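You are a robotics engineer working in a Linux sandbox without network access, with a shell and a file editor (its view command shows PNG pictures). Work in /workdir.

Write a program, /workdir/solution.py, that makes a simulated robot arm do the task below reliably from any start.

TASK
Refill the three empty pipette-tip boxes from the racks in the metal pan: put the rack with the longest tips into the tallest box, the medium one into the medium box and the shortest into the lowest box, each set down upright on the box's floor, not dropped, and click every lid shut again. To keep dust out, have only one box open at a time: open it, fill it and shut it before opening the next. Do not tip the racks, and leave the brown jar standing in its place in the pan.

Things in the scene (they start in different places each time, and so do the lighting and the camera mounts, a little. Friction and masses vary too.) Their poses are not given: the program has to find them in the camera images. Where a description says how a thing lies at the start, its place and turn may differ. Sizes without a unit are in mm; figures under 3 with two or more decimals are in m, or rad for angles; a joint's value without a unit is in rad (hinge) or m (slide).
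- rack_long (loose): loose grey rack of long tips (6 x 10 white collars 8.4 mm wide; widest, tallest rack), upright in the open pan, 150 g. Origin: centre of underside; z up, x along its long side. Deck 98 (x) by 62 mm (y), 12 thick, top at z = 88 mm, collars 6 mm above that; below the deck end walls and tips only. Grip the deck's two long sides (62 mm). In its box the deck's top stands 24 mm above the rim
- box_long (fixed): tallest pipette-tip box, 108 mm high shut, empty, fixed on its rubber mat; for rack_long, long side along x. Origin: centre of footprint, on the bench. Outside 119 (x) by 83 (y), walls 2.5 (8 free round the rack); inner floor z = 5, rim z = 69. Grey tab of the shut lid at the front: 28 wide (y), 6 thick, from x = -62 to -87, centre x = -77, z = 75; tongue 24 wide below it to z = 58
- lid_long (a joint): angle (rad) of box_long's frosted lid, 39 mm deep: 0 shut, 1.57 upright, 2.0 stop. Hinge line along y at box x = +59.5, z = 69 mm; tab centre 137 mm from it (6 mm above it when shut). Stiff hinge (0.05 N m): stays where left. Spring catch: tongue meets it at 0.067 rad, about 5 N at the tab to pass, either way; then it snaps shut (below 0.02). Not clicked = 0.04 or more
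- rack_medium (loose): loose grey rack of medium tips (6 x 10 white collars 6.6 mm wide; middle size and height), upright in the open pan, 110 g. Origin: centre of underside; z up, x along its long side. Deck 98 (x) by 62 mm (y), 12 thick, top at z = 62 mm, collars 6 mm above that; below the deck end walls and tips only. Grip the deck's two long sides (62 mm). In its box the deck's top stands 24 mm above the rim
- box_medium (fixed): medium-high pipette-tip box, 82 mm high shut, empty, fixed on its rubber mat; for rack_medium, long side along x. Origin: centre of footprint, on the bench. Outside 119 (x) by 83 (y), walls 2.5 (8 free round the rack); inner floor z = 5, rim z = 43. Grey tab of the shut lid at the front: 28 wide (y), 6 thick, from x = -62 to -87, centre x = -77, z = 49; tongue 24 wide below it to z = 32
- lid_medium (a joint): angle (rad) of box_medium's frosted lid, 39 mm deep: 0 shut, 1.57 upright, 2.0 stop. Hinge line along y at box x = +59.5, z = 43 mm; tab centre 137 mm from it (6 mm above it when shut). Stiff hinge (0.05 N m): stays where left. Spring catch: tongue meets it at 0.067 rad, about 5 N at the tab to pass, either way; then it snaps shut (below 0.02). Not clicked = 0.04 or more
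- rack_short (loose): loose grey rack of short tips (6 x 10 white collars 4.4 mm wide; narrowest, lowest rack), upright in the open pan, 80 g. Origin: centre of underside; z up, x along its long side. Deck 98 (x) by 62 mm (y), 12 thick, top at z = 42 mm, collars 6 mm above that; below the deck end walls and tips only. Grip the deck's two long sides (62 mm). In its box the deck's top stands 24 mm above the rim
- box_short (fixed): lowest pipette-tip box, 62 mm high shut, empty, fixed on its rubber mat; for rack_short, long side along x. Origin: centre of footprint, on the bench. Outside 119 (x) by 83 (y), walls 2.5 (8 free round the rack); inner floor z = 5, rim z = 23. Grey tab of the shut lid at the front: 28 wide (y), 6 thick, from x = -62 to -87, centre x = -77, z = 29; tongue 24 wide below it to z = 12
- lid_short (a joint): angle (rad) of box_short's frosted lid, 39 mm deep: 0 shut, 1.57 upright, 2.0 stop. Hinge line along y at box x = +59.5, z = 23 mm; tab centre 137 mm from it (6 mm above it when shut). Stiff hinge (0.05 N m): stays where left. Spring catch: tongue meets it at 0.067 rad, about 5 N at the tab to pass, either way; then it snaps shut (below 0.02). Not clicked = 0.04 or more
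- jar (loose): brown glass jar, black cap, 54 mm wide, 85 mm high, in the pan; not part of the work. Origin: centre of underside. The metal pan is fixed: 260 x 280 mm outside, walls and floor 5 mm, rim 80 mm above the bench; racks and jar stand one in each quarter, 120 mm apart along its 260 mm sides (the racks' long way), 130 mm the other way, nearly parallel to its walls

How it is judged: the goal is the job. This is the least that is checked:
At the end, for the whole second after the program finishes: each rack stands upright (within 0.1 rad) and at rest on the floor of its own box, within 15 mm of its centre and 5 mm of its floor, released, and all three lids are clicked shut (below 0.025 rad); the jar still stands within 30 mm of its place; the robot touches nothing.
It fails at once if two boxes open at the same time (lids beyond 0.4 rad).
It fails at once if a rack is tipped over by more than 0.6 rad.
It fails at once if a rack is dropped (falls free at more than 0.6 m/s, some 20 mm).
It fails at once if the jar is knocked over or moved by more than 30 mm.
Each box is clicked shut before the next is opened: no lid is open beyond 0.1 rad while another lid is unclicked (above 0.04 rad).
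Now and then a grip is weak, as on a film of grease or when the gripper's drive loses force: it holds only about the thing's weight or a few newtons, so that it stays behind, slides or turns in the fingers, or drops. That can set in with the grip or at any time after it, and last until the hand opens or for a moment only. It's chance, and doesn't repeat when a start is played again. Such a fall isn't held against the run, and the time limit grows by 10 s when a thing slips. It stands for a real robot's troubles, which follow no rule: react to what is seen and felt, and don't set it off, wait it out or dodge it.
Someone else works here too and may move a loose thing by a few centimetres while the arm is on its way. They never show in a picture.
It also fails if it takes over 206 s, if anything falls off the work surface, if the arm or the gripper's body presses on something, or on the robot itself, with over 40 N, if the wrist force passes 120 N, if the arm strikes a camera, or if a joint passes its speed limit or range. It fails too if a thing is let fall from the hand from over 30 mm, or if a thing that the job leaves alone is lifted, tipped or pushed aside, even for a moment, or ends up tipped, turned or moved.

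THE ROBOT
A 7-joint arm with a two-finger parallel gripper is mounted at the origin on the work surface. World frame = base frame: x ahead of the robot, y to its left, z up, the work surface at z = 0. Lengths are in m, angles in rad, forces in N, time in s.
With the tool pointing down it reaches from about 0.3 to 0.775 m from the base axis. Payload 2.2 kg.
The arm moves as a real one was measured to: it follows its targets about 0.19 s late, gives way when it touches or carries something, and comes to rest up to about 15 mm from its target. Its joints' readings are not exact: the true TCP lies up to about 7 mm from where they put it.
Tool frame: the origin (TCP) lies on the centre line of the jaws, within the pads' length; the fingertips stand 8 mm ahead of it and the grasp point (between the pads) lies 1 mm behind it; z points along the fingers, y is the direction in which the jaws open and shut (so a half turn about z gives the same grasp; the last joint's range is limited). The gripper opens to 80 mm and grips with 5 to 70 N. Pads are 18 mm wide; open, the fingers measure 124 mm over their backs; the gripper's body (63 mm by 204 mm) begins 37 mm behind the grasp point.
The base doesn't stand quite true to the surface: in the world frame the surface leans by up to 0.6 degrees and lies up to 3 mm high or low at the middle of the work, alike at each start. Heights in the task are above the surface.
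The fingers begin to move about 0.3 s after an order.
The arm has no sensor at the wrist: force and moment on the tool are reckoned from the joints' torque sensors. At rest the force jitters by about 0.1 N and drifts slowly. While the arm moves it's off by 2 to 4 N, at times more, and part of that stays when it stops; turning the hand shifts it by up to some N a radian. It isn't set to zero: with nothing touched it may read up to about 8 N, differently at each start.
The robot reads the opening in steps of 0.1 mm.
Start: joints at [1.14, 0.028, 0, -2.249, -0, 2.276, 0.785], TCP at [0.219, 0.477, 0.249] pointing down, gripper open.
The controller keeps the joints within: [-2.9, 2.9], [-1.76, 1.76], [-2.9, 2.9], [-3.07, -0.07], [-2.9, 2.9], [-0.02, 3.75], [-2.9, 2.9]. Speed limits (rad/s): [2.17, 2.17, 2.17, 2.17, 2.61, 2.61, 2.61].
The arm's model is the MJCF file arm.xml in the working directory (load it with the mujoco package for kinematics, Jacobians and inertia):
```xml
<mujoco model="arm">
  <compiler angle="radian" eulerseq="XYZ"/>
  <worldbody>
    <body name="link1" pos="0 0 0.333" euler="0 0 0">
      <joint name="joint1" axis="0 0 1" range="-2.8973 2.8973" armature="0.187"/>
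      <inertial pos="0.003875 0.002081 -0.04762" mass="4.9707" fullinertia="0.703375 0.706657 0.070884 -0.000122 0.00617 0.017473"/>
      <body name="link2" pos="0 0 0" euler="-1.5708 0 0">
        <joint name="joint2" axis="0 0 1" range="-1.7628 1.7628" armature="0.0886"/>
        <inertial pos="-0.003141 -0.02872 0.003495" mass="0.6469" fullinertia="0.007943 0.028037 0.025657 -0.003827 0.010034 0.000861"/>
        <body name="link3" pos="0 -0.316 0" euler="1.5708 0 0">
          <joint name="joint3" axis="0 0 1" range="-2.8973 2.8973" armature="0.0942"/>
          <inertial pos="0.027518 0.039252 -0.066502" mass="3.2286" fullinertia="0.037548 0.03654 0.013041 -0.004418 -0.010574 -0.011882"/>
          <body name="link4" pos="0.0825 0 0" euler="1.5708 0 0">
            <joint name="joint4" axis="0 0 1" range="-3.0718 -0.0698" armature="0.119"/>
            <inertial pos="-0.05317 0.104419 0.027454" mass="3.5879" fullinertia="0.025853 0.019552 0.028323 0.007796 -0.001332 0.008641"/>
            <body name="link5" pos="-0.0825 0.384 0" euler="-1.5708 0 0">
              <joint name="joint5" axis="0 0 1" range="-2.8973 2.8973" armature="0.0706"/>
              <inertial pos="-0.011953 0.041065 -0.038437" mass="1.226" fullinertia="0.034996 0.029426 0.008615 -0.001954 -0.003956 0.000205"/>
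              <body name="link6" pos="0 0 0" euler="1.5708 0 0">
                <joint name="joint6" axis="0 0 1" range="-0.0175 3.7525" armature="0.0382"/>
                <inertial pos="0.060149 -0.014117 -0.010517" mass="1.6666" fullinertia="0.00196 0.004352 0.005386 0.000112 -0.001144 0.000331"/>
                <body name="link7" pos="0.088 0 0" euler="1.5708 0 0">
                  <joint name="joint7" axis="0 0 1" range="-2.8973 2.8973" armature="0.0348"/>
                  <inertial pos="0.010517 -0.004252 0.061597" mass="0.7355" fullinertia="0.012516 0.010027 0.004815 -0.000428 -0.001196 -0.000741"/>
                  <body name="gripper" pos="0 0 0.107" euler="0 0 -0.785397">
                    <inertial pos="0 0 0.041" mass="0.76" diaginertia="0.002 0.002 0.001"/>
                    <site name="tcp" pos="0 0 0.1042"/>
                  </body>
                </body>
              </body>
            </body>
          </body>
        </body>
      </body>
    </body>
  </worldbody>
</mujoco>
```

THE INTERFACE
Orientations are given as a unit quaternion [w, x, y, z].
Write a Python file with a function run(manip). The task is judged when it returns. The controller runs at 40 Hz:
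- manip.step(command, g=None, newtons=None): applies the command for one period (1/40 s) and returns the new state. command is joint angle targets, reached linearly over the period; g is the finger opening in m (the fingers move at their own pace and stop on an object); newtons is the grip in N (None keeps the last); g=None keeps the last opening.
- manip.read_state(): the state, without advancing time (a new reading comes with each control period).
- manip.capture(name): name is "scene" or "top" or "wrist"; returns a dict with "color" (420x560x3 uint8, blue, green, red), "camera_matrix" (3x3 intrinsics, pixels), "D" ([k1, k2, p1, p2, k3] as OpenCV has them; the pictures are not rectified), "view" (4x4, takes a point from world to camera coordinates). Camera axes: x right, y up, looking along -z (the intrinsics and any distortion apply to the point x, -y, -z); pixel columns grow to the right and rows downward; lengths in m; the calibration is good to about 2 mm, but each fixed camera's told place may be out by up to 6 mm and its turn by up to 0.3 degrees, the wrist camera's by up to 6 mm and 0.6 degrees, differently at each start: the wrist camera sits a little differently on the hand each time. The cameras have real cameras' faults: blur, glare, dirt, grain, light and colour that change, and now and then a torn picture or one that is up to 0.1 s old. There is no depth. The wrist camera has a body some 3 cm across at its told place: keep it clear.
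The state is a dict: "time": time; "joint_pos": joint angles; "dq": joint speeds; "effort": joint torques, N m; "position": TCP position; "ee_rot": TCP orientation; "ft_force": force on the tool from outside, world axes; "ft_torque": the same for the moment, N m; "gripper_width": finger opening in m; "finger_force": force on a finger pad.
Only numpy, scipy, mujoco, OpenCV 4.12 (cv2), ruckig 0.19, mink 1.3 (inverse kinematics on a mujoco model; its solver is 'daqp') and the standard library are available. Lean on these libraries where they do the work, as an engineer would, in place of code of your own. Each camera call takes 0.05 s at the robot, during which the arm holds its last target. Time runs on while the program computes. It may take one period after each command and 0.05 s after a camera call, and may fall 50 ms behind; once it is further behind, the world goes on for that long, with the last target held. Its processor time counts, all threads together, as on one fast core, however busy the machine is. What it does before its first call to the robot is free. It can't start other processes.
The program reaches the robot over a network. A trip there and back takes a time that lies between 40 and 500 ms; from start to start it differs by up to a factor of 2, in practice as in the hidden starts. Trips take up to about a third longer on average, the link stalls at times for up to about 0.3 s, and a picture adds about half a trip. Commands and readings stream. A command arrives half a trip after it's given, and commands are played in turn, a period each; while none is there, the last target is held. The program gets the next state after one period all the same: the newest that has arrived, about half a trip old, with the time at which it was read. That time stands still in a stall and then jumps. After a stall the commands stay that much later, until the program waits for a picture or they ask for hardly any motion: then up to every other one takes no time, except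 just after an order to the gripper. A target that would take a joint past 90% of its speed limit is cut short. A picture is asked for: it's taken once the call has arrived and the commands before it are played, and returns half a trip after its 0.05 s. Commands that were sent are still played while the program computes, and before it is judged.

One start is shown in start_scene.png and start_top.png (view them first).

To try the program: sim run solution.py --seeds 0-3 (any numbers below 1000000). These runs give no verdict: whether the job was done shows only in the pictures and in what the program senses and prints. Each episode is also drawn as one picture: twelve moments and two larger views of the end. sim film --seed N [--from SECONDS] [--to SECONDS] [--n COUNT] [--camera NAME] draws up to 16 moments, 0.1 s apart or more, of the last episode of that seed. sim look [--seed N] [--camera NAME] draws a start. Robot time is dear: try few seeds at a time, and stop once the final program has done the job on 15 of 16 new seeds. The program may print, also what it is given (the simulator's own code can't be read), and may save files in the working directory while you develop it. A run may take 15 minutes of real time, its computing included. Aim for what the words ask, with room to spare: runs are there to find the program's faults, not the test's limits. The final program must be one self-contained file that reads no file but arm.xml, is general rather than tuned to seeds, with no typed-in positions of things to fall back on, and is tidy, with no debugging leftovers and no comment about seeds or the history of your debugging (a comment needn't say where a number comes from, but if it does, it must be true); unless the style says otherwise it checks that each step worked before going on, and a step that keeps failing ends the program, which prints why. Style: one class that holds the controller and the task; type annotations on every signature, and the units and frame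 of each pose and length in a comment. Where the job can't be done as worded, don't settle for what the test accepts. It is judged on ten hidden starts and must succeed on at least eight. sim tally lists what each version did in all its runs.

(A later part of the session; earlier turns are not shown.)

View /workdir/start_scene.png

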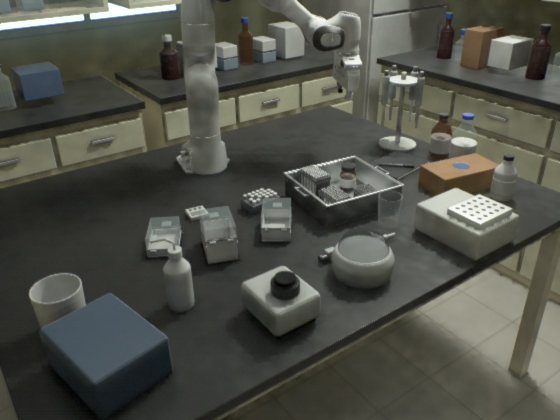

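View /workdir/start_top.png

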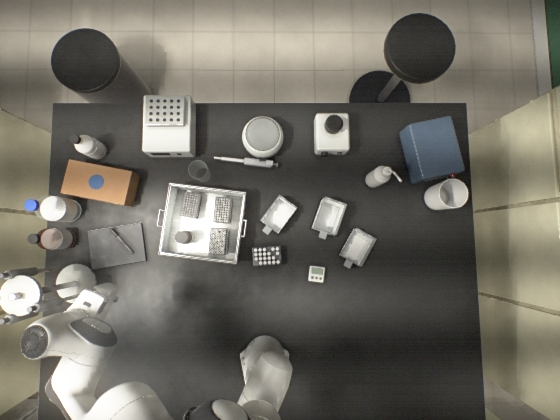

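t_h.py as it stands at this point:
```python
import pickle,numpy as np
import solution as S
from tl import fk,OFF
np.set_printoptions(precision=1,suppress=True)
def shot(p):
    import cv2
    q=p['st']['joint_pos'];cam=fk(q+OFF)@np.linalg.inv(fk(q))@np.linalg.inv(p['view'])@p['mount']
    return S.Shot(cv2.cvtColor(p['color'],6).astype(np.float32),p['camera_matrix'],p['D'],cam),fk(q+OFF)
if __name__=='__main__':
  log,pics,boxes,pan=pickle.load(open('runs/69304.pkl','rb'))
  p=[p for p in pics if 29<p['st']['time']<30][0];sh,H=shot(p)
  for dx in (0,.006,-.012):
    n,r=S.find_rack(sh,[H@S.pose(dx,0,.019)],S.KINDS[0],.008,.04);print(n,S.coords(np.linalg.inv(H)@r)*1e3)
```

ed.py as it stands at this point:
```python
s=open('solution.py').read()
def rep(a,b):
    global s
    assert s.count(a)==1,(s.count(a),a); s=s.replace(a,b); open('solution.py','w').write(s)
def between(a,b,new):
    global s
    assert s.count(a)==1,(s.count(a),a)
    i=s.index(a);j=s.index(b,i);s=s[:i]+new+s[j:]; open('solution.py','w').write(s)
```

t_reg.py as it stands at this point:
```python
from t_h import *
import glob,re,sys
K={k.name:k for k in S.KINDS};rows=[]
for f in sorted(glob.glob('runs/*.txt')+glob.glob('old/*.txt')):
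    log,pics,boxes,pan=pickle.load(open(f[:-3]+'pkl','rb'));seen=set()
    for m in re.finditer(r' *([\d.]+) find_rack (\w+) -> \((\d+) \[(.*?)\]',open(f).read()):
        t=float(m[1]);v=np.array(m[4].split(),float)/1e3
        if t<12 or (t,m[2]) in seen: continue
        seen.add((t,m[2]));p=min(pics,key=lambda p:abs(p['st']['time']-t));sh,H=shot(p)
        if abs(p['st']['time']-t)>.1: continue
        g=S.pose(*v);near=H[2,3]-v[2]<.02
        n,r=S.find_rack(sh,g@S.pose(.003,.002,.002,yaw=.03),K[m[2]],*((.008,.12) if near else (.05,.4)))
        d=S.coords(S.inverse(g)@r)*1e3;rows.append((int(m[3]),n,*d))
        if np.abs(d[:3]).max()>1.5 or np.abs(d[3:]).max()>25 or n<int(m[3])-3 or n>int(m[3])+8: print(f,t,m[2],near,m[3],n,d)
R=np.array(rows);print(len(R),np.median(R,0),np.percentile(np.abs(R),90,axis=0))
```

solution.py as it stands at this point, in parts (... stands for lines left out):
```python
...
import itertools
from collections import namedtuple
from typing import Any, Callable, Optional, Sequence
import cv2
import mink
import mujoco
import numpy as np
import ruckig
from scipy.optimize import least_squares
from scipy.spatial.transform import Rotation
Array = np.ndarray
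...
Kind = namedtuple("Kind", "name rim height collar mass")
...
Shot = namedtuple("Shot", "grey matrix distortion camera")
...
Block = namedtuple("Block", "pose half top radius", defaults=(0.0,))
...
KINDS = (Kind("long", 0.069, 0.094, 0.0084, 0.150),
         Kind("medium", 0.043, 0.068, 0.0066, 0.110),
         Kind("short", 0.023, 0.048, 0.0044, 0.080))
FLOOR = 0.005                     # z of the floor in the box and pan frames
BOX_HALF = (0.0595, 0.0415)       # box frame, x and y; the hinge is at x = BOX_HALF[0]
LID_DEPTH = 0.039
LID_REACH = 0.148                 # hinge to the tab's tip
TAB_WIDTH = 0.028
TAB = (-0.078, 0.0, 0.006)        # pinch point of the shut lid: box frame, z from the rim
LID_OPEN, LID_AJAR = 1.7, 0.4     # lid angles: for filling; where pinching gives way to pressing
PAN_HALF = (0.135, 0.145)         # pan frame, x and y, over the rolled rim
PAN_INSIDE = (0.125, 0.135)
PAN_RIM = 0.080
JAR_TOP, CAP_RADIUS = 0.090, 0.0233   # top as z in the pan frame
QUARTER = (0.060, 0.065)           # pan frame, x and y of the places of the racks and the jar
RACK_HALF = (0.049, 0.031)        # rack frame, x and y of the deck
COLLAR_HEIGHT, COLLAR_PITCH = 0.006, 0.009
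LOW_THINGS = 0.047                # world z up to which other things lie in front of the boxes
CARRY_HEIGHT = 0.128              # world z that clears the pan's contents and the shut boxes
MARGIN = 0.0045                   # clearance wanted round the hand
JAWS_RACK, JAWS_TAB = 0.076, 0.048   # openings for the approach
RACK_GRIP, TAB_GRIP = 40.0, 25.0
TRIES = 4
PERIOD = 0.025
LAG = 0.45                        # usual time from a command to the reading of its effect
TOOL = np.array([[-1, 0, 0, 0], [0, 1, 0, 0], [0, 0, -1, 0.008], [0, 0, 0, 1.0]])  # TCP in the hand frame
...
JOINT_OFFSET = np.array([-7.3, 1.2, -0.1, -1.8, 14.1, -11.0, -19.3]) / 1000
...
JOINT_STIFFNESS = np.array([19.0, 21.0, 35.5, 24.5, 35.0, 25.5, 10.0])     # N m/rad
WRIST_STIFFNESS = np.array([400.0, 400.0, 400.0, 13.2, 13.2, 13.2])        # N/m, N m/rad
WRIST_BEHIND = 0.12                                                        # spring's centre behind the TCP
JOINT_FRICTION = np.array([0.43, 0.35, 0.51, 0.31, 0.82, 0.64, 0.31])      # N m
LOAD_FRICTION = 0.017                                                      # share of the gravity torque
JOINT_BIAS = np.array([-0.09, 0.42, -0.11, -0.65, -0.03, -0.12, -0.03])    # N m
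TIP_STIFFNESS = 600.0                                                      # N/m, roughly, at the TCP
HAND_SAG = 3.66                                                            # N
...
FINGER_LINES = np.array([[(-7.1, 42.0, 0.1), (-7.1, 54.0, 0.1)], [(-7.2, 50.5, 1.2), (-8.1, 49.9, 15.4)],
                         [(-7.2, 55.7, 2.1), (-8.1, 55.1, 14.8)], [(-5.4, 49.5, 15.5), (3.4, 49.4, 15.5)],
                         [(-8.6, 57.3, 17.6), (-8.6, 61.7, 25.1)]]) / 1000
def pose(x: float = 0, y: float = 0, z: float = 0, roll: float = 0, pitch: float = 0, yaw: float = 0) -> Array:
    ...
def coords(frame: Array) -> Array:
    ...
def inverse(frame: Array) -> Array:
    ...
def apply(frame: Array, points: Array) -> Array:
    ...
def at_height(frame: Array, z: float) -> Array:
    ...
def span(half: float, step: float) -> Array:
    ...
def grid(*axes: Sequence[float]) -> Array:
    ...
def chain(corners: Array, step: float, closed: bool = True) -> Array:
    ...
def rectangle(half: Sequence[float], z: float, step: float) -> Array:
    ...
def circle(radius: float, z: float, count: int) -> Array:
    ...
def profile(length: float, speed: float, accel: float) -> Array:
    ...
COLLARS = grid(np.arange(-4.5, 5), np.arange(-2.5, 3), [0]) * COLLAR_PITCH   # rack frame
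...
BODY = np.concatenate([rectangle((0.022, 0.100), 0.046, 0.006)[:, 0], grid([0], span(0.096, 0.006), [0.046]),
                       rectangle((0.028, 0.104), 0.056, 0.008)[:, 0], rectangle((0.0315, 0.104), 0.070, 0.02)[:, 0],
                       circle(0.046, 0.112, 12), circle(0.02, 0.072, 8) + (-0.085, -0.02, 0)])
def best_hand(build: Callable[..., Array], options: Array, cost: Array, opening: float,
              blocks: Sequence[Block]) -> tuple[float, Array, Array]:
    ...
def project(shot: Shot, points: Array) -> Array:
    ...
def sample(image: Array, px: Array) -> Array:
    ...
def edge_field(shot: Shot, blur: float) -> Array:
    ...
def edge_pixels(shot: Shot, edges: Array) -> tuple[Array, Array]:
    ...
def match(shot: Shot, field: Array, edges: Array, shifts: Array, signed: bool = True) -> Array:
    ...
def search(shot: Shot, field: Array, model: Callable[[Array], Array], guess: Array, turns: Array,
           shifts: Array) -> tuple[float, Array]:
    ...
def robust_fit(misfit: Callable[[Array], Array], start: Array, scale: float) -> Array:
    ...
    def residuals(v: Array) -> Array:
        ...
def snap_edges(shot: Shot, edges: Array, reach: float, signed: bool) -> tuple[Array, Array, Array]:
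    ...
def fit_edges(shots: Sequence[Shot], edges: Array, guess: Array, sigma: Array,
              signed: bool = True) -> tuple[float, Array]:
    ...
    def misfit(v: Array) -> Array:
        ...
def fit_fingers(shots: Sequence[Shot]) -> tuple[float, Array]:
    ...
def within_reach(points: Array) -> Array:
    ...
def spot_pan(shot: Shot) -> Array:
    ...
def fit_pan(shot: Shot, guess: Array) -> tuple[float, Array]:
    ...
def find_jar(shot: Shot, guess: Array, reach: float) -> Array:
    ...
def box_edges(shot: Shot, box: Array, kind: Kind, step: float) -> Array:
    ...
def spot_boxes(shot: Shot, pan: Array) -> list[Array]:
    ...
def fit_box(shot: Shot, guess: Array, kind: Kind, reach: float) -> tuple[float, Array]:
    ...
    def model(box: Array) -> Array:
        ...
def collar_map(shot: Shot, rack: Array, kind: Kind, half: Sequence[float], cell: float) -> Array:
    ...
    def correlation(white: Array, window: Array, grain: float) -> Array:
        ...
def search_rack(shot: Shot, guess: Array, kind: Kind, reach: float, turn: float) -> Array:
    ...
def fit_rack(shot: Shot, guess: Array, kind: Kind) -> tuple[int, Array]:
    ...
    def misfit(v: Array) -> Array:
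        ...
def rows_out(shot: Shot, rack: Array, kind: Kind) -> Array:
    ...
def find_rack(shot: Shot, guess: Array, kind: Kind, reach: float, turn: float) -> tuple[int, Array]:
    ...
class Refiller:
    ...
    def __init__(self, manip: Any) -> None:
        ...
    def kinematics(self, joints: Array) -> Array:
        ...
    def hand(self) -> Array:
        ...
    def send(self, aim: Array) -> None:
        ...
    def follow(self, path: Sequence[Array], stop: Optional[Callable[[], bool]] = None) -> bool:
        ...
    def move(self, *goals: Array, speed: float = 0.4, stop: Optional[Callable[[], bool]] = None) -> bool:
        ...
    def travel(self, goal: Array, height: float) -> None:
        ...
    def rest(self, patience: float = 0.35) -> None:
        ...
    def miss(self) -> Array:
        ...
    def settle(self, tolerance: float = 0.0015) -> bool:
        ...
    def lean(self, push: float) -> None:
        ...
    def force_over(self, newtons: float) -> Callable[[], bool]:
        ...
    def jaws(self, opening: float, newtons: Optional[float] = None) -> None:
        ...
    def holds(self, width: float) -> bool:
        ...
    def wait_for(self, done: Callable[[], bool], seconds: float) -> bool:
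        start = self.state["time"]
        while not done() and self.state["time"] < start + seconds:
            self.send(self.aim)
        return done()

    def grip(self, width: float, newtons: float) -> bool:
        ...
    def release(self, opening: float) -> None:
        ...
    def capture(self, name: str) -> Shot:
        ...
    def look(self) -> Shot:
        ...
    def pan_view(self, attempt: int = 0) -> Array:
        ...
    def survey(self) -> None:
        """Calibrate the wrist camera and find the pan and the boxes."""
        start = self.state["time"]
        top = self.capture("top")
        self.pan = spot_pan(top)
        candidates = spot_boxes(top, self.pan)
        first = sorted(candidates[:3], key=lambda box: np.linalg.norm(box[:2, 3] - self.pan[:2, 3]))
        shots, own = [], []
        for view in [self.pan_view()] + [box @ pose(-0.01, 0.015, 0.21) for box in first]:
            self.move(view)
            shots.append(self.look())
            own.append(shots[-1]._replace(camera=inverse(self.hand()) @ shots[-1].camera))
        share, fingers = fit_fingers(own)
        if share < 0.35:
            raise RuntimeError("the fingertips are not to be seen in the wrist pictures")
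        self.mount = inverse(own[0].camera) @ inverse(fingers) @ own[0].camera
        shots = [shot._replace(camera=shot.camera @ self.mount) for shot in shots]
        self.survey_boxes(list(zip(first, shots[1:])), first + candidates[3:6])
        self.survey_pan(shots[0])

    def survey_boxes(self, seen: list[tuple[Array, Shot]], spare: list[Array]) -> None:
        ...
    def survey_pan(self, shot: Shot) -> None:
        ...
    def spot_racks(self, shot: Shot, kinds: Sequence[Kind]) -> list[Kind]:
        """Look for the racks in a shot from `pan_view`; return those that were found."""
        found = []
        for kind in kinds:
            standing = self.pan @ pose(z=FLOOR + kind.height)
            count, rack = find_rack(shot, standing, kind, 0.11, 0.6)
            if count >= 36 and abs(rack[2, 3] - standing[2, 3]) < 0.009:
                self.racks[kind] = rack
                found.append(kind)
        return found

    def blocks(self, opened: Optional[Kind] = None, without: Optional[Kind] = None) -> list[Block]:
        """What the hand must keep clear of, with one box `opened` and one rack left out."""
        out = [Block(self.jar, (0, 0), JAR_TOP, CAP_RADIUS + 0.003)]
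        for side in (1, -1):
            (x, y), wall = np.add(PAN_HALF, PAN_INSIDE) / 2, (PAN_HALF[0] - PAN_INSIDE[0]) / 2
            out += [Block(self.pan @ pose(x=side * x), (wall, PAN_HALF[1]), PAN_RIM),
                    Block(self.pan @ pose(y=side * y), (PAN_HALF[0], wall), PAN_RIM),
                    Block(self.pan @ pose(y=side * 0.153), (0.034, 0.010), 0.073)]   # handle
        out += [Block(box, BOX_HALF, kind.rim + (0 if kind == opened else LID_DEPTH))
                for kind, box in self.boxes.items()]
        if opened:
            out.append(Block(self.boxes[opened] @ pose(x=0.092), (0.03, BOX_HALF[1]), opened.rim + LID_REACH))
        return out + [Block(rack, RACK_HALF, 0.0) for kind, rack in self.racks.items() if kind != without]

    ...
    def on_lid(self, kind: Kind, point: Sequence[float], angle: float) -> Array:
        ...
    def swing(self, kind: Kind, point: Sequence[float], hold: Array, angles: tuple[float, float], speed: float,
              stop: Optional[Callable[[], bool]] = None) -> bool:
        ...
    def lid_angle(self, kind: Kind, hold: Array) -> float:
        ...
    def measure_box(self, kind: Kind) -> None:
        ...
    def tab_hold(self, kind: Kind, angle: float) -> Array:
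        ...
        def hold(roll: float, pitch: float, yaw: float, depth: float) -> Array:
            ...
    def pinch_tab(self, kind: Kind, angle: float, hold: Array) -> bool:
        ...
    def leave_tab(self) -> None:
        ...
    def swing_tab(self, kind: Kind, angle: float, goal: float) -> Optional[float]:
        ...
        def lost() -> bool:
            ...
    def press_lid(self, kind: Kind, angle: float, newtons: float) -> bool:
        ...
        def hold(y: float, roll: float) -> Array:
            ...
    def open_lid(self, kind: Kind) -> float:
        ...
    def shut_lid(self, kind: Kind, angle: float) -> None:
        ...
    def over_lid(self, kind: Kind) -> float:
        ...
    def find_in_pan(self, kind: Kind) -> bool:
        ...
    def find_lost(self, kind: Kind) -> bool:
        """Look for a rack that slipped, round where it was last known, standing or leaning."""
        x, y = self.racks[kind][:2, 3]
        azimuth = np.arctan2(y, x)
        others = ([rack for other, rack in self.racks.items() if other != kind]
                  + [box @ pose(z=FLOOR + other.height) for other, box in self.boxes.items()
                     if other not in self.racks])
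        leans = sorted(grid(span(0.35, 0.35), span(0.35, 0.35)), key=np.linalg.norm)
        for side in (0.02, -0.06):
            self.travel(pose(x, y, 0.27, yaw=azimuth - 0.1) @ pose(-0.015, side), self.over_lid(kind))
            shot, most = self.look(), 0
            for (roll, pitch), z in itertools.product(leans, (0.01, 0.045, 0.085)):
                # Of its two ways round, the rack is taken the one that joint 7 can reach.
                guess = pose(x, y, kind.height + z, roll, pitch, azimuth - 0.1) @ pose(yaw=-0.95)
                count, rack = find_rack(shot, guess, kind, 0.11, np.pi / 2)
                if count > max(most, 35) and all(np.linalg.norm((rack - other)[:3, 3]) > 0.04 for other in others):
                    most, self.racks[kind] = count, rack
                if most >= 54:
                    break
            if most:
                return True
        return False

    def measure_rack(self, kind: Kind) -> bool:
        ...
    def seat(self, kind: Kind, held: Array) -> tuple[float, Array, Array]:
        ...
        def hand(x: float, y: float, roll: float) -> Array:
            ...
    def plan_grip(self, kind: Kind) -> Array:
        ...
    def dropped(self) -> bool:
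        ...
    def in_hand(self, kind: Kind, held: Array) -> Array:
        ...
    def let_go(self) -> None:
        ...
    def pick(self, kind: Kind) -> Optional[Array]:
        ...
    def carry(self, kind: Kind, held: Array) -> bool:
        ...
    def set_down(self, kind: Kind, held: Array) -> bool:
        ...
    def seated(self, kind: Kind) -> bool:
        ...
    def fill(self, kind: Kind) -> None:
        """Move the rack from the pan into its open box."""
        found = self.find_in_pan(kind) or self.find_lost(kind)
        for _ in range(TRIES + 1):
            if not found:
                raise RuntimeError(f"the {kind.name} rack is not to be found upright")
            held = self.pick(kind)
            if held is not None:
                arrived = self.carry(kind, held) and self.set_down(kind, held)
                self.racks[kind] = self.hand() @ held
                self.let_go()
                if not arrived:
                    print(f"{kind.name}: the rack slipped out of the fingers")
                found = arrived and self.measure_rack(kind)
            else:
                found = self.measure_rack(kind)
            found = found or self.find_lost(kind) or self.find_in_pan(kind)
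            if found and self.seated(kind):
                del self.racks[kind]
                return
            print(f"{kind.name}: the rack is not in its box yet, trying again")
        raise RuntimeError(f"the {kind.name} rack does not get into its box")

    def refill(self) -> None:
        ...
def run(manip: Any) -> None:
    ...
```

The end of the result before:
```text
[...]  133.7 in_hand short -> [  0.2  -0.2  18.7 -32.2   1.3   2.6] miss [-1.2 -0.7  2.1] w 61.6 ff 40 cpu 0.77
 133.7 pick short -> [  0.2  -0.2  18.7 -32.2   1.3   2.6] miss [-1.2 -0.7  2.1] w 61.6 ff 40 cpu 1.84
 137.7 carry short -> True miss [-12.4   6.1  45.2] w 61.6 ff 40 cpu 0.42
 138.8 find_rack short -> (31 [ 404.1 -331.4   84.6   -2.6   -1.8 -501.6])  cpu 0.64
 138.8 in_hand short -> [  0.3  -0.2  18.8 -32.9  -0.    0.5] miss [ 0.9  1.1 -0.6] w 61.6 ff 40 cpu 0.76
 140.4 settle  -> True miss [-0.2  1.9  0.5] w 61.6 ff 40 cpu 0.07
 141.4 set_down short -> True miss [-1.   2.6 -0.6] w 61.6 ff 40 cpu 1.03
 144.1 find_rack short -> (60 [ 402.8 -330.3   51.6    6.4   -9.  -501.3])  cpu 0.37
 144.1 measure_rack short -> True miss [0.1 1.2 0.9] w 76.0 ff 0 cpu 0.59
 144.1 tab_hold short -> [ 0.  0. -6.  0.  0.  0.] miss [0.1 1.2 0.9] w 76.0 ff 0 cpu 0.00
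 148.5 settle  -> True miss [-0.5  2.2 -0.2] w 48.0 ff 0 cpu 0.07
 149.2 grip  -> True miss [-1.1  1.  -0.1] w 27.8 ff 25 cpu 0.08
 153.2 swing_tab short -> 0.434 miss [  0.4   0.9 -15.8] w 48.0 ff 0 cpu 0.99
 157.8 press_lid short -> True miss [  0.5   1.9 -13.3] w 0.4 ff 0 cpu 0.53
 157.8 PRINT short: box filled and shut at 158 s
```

```bash
cd /workdir && cat > t_105.py <<'E'
from t_h import *
import cv2
log,pics,boxes,pan=pickle.load(open('runs/36734.pkl','rb'))
ps=[p for p in pics if 115<p['st']['time']<118]
out=[]
for p in ps:
    sh,H=shot(p);K=S.KINDS[2]
    st=pan@S.pose(z=S.FLOOR+K.height)
    g=S.search_rack(sh,st,K,.11,.6);print(S.coords(st)*1e3,S.coords(g)*1e3)
    n,r=S.fit_rack(sh,g,K);print(n,S.coords(r)*1e3,S.rows_out(sh,r,K))
    n,r=S.find_rack(sh,st,K,.11,.6);print(n,S.coords(r)*1e3)
    im=cv2.resize(p['color'],None,fx=4,fy=4,interpolation=cv2.INTER_CUBIC)
    px=S.project(sh,S.apply(r,S.COLLARS))*4+1.5
    for q in px: cv2.circle(im,tuple(q.astype(int).tolist()),2,(0,0,255),-1)
    c=px.mean(0).astype(int);out.append(cv2.copyMakeBorder(im,300,300,300,300,0)[c[1]:c[1]+600,c[0]:c[0]+600])
cv2.imwrite('m.png',np.hstack(out))
E
python t_105.py
```

View /workdir/m.png

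```text
[539.8 226.   50.4   0.    0.  -42.7] [592.5 288.8  50.4   0.    0.   -2.7]
50 [598.1 291.5  39.6  41.7 -99.6 -34.3] [0. 0.]
46 [ 607.7  291.4   38.9   34.  -115.7  -35.4]
[539.8 226.   50.4   0.    0.  -42.7] [601.5 288.4  50.4   0.    0.   -2.7]
58 [ 606.5  290.6   41.    32.8 -100.4  -34. ] [0. 0.]
56 [ 607.4  291.1   39.2   24.5 -114.5  -39.5]
```

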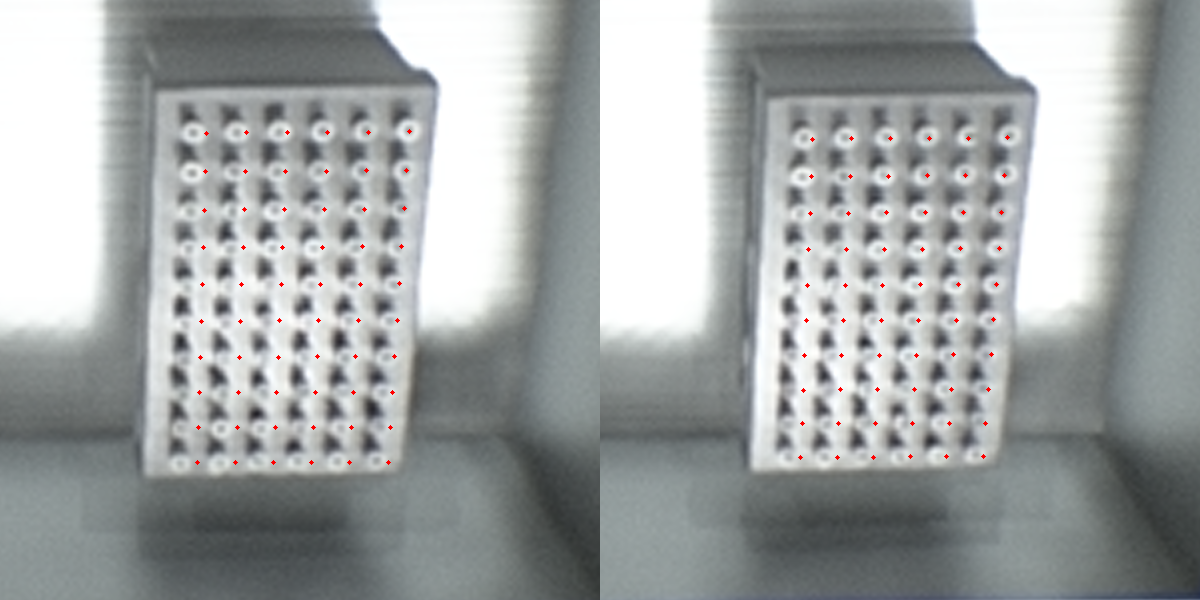

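```bash
cd /workdir && cp solution.py sol_v10.py && python - <<'E'
from ed import *
between('''        """Look for the racks in a shot from `pan_view`; return those''','''    def blocks(''','''        """Look for racks standing in the pan in a shot from `pan_view`; return those that were found."""
        found = []
        eye = (inverse(self.pan) @ shot.camera)[:3, 3]
        for kind in kinds:
            top = FLOOR + kind.height
            count, rack = find_rack(shot, self.pan @ pose(z=top), kind, 0.11, 0.6)
            *place, _, _, yaw = coords(inverse(self.pan) @ rack)
            if count >= 36 and kind == min(KINDS, key=lambda other: abs(FLOOR + other.height - place[2])):
                # From this far, shadows can spoil the fitted depth and tilt, so only the line of sight is kept.
                sight = place - eye
                self.racks[kind] = self.pan @ pose(*eye + sight * (top - eye[2]) / sight[2], yaw=yaw)
                found.append(kind)
        return found

''')
rep('''        start = self.state["time"]
        top = self.capture("top")''','''        top = self.capture("top")''')
rep('''found = self.find_in_pan(kind) or self.find_lost(kind)''','''found = self.find_in_pan(kind) or self.measure_rack(kind) or self.find_lost(kind)''')
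rep("if most >= 54:","if most >= 48:")
rep("QUARTER = (0.060, 0.065)           #","QUARTER = (0.060, 0.065)          #")
E
cat > t_ov.py <<'E'
from t_h import *
import glob,re,types
K={k.name:k for k in S.KINDS};rows=[]
for f in sorted(glob.glob('runs/*.txt')+glob.glob('old/*.txt')):
    log,pics,boxes,pan=pickle.load(open(f[:-3]+'pkl','rb'));txt=open(f).read()
    truth={}
    for m in re.finditer(r'find_rack (\w+) -> \((\d+) \[(.*?)\].*\n.*measure_rack \w+ -> True',txt):
        truth.setdefault(m[1],np.array(m[3].split(),float)/1e3)
    ts=sorted({float(m[1]) for m in re.finditer(r' *([\d.]+) find_jar',txt)})
    done={m[2]:float(m[1]) for m in re.finditer(r' *([\d.]+) PRINT (\w+): box filled',txt)}
    w=[p for p in pics if p['name']=='wrist']
    ps=[dict(w[0],mount=w[-1]['mount'])]+[p for p in w if any(abs(p['st']['time']-t)<.1 for t in ts[1:])]
    for p in ps:
        sh,H=shot(p);t=p['st']['time']
        me=types.SimpleNamespace(pan=pan,racks={})
        S.Refiller.spot_racks(me,sh,S.KINDS)
        for k in S.KINDS:
            present=done.get(k.name,1e9)>t
            if not present:
                if k in me.racks: print(f,t,k.name,'FALSE')
                continue
            if k not in me.racks: print(f,t,k.name,'missed');continue
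            if k.name in truth:
                d=(S.coords(me.racks[k])-truth[k.name])*1e3;rows.append(d)
                if np.abs(d[:3]).max()>6: print(f,t,k.name,d)
R=np.array(rows);print(len(R),np.median(R,0),np.abs(R).max(0))
E
time python t_ov.py
```

```text
runs/36734.txt 71.1833 short [-7.6 -4.8 -3.6 -6.6  7.  -0.2]
95 [ 0.7 -0.2 -1.8 -1.7  7.  -0.1] [ 7.6  4.8  3.6  9.3 13.5 29.2]

real	1m35.734s
user	2m0.503s
sys	0m1.167s
```

```bash
cd /workdir && awk 'length>120{print FILENAME":"FNR": "length}' solution.py; python - <<'E'
import ast,re
src=open('solution.py').read();t=ast.parse(src)
for n in ast.walk(t):
    if isinstance(n,ast.FunctionDef):
        if n.returns is None or any(a.annotation is None and a.arg!='self' for a in n.args.args+([n.args.vararg] if n.args.vararg else [])): print('anno',n.name)
        loads={x.id for x in ast.walk(n) if isinstance(x,ast.Name) and isinstance(x.ctx,ast.Load)}
        st={x.id for x in ast.walk(n) if isinstance(x,ast.Name) and isinstance(x.ctx,ast.Store)}|{a.arg for a in n.args.args}
        u=st-loads-{'_','self'}
        if u: print('unused',n.name,u)
        if len(re.findall(r'\b'+n.name+r'\b',src))<2: print('uncalled',n.name)
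for m in set(re.findall(r'\b[A-Z][A-Z_]{2,}\b',src)):
    if len(re.findall(r'\b'+m+r'\b',src))<2: print('const',m)
E
grep -n -i -e seed -e debug -e 'open(' solution.py; sed -n 39,77p solution.py
```

```text
uncalled run
uncalled __init__
const INTER_AREA
const INTER_LINEAR
FLOOR = 0.005                     # z of the floor in the box and pan frames
BOX_HALF = (0.0595, 0.0415)       # box frame, x and y; the hinge is at x = BOX_HALF[0]
LID_DEPTH = 0.039
LID_REACH = 0.148                 # hinge to the tab's tip
TAB_WIDTH = 0.028
TAB = (-0.078, 0.0, 0.006)        # pinch point of the shut lid: box frame, z from the rim
LID_OPEN, LID_AJAR = 1.7, 0.4     # lid angles: for filling; where pinching gives way to pressing
PAN_HALF = (0.135, 0.145)         # pan frame, x and y, over the rolled rim
PAN_INSIDE = (0.125, 0.135)
PAN_RIM = 0.080
JAR_TOP, CAP_RADIUS = 0.090, 0.0233   # top as z in the pan frame
QUARTER = (0.060, 0.065)          # pan frame, x and y of the places of the racks and the jar
RACK_HALF = (0.049, 0.031)        # rack frame, x and y of the deck
COLLAR_HEIGHT, COLLAR_PITCH = 0.006, 0.009
LOW_THINGS = 0.047                # world z up to which other things lie in front of the boxes
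CARRY_HEIGHT = 0.128              # world z that clears the pan's contents and the shut boxes
MARGIN = 0.0045                   # clearance wanted round the hand
JAWS_RACK, JAWS_TAB = 0.076, 0.048   # openings for the approach
RACK_GRIP, TAB_GRIP = 40.0, 25.0
TRIES = 4

PERIOD = 0.025
LAG = 0.45                        # usual time from a command to the reading of its effect
TOOL = np.array([[-1, 0, 0, 0], [0, 1, 0, 0], [0, 0, -1, 0.008], [0, 0, 0, 1.0]])  # TCP in the hand frame
# True minus read joint angles, from a bundle adjustment of wrist pictures of the racks.
JOINT_OFFSET = np.array([-7.3, 1.2, -0.1, -1.8, 14.1, -11.0, -19.3]) / 1000
# The arm's springs and friction, fitted to recorded free motion.
JOINT_STIFFNESS = np.array([19.0, 21.0, 35.5, 24.5, 35.0, 25.5, 10.0])     # N m/rad
WRIST_STIFFNESS = np.array([400.0, 400.0, 400.0, 13.2, 13.2, 13.2])        # N/m, N m/rad
WRIST_BEHIND = 0.12                                                        # spring's centre behind the TCP
JOINT_FRICTION = np.array([0.43, 0.35, 0.51, 0.31, 0.82, 0.64, 0.31])      # N m
LOAD_FRICTION = 0.017                                                      # share of the gravity torque
JOINT_BIAS = np.array([-0.09, 0.42, -0.11, -0.65, -0.03, -0.12, -0.03])    # N m
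TIP_STIFFNESS = 600.0                                                      # N/m, roughly, at the TCP
HAND_SAG = 3.66                                                            # N
# Edges of the open +y finger that the wrist camera sees, hand frame.
FINGER_LINES = np.array([[(-7.1, 42.0, 0.1), (-7.1, 54.0, 0.1)], [(-7.2, 50.5, 1.2), (-8.1, 49.9, 15.4)],
                         [(-7.2, 55.7, 2.1), (-8.1, 55.1, 14.8)], [(-5.4, 49.5, 15.5), (3.4, 49.4, 15.5)],
                         [(-8.6, 57.3, 17.6), (-8.6, 61.7, 25.1)]]) / 1000
```

```bash
cd /workdir && python - <<'E'
from ed import *
between('FLOOR = 0.005 ','TOOL = np','''FLOOR = 0.005                        # z of the floor in the box and pan frames
BOX_HALF = (0.0595, 0.0415)          # box frame, x and y; the hinge is at x = BOX_HALF[0]
LID_DEPTH = 0.039                    # box frame, z of the shut lid's top from the rim
LID_REACH = 0.148                    # hinge to the tab's tip
TAB_WIDTH = 0.028                    # box frame, along y
TAB = (-0.078, 0.0, 0.006)           # pinch point of the shut lid: box frame, z from the rim
LID_OPEN, LID_AJAR = 1.7, 0.4        # lid angles: for filling; where pinching gives way to pressing
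PAN_HALF = (0.135, 0.145)            # pan frame, x and y, over the rolled rim
PAN_INSIDE = (0.125, 0.135)          # pan frame, x and y of the inner walls
PAN_RIM = 0.080                      # pan frame, z
JAR_TOP, CAP_RADIUS = 0.090, 0.0233  # top as z in the pan frame
QUARTER = (0.060, 0.065)             # pan frame, x and y of the places of the racks and the jar
RACK_HALF = (0.049, 0.031)           # rack frame, x and y of the deck
COLLAR_HEIGHT = 0.006                # rack frame, along z above the deck
COLLAR_PITCH = 0.009                 # rack frame, along x and y
LOW_THINGS = 0.047                   # world z up to which other things lie in front of the boxes
CARRY_HEIGHT = 0.128                 # world z that clears the pan's contents and the shut boxes
MARGIN = 0.0045                      # clearance wanted round the hand
JAWS_RACK, JAWS_TAB = 0.076, 0.048   # openings for the approach
RACK_GRIP, TAB_GRIP = 40.0, 25.0     # grip forces
TRIES = 4

PERIOD = 0.025                       # time between commands
LAG = 0.45                           # usual time from a command to the reading of its effect
''')
E
cat > fin.sh <<'E'
echo "$@" | tr ' ' '\n' | xargs -P 4 -I{} sh -c 'sim run solution.py --seeds {} > outs/{}.txt 2>&1'
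for s in "$@"; do cat outs/$s.txt; done
E
sh fin.sh 200 201 202 203 204 205 206 207
```

```text
seed 200: ran (145.02 s, 5.03 s of it while the program computed)
  peaks (forces smoothed over 0.04 s; joint_speed as a share of its limit): {'wrist_N': 46.92, 'joint_speed': 0.63}
  printed:
    long: box filled and shut at 57 s
    medium: box filled and shut at 100 s
    short: box filled and shut at 142 s
seed 200 drawn, picture: /workdir/pics/film_33_200.png
1 run
seed 201: ran (147.37 s, 5.02 s of it while the program computed)
  peaks (forces smoothed over 0.04 s; joint_speed as a share of its limit): {'wrist_N': 26.64, 'joint_speed': 0.64}
  printed:
    long: box filled and shut at 56 s
    medium: box filled and shut at 102 s
    short: box filled and shut at 145 s
seed 201 drawn, picture: /workdir/pics/film_35_201.png
1 run
seed 202: ran (145.86 s, 4.64 s of it while the program computed)
  peaks (forces smoothed over 0.04 s; joint_speed as a share of its limit): {'wrist_N': 32.71, 'joint_speed': 0.6}
  printed:
    long: box filled and shut at 57 s
    medium: box filled and shut at 100 s
    short: box filled and shut at 143 s
seed 202 drawn, picture: /workdir/pics/film_34_202.png
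1 run
seed 203: ran (145.07 s, 4.87 s of it while the program computed)
  peaks (forces smoothed over 0.04 s; joint_speed as a share of its limit): {'wrist_N': 44.16, 'joint_speed': 0.64}
  printed:
    long: box filled and shut at 57 s
    medium: box filled and shut at 100 s
    short: box filled and shut at 143 s
seed 203 drawn, picture: /workdir/pics/film_36_203.png
1 run
seed 204: ran (145.35 s, 4.78 s of it while the program computed)
  peaks (forces smoothed over 0.04 s; joint_speed as a share of its limit): {'wrist_N': 38.95, 'joint_speed': 0.66}
  printed:
    long: box filled and shut at 55 s
    medium: box filled and shut at 100 s
    short: box filled and shut at 143 s
seed 204 drawn, picture: /workdir/pics/film_37_204.png
1 run
seed 205: ran (144.99 s, 5.05 s of it while the program computed)
  peaks (forces smoothed over 0.04 s; joint_speed as a share of its limit): {'wrist_N': 34.5, 'joint_speed': 0.63}
  printed:
    long: box filled and shut at 56 s
    medium: box filled and shut at 100 s
    short: box filled and shut at 142 s
seed 205 drawn, picture: /workdir/pics/film_38_205.png
1 run
seed 206: ran (153.07 s, 4.82 s of it while the program computed)
  peaks (forces smoothed over 0.04 s; joint_speed as a share of its limit): {'wrist_N': 36.57, 'joint_speed': 0.6}
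  printed:
    long: box filled and shut at 58 s
    medium: box filled and shut at 105 s
    short: box filled and shut at 150 s
seed 206 drawn, picture: /workdir/pics/film_39_206.png
1 run
seed 207: ran (149.47 s, 5.26 s of it while the program computed)
  peaks (forces smoothed over 0.04 s; joint_speed as a share of its limit): {'wrist_N': 39.57, 'joint_speed': 0.62}
  printed:
    long: box filled and shut at 58 s
    medium: box filled and shut at 103 s
    short: box filled and shut at 147 s
seed 207 drawn, picture: /workdir/pics/film_40_207.png
1 run
```

View /workdir/pics/film_33_200.png

```bash
cd /workdir && cat > t_press.py <<'E'
import pickle,glob,numpy as np
import matplotlib;matplotlib.use('Agg');import matplotlib.pyplot as plt
fs=sorted(glob.glob('runs/*.pkl'))[:8]
fig,ax=plt.subplots(len(fs),3,figsize=(15,2*len(fs)))
for a,f in zip(ax,fs):
    log=pickle.load(open(f,'rb'))[0]
    push=np.array([l[3] for l in log]);t=np.array([l[1]['time'] for l in log]);F=np.array([l[1]['ft_force'] for l in log]);z=np.array([l[1]['position'][2] for l in log])
    idx=np.where((push[1:]>4)&(push[:-1]<=4))[0]
    for b,i in zip(a,idx):
        s=slice(i-70,i+80);tt=np.arange(150)*.025
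        b.plot(tt,push[s],'k');b.plot(tt,F[s,2]-F[i-70,2],'r');b.plot(tt,(z[s]-z[i+40])*1e3,'b');b.set_ylim(-5,45);b.grid()
plt.tight_layout();plt.savefig('p.png',dpi=80)
E
python t_press.py
```

View /workdir/p.png

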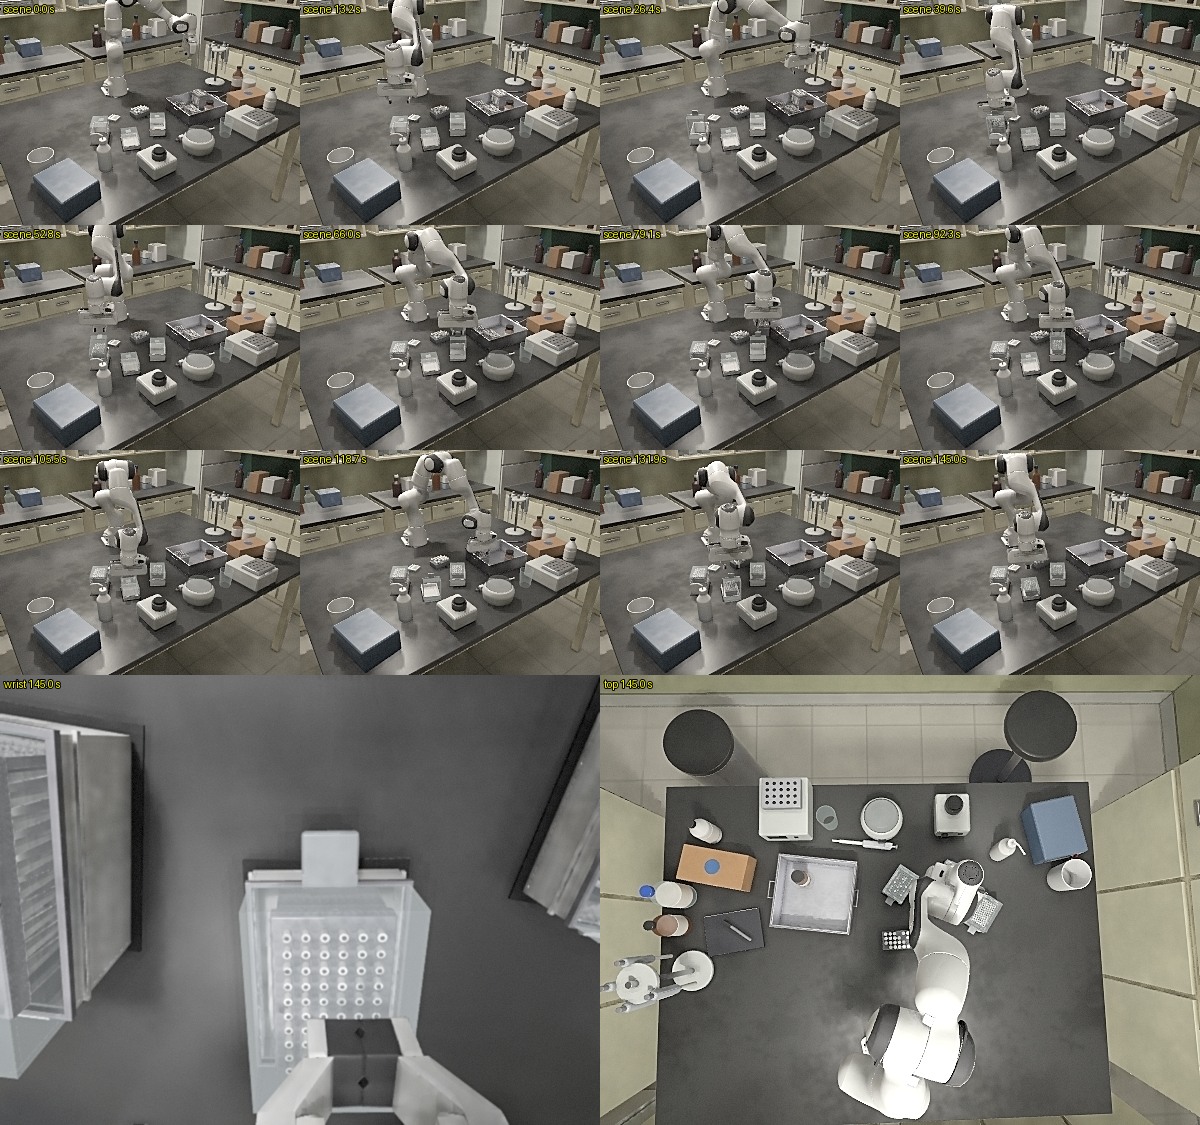

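```text
Traceback (most recent call last):
  File "/workdir/t_press.py", line 2, in <module>
    import matplotlib;matplotlib.use('Agg');import matplotlib.pyplot as plt
    ^^^^^^^^^^^^^^^^^
ModuleNotFoundError: No module named 'matplotlib'
```

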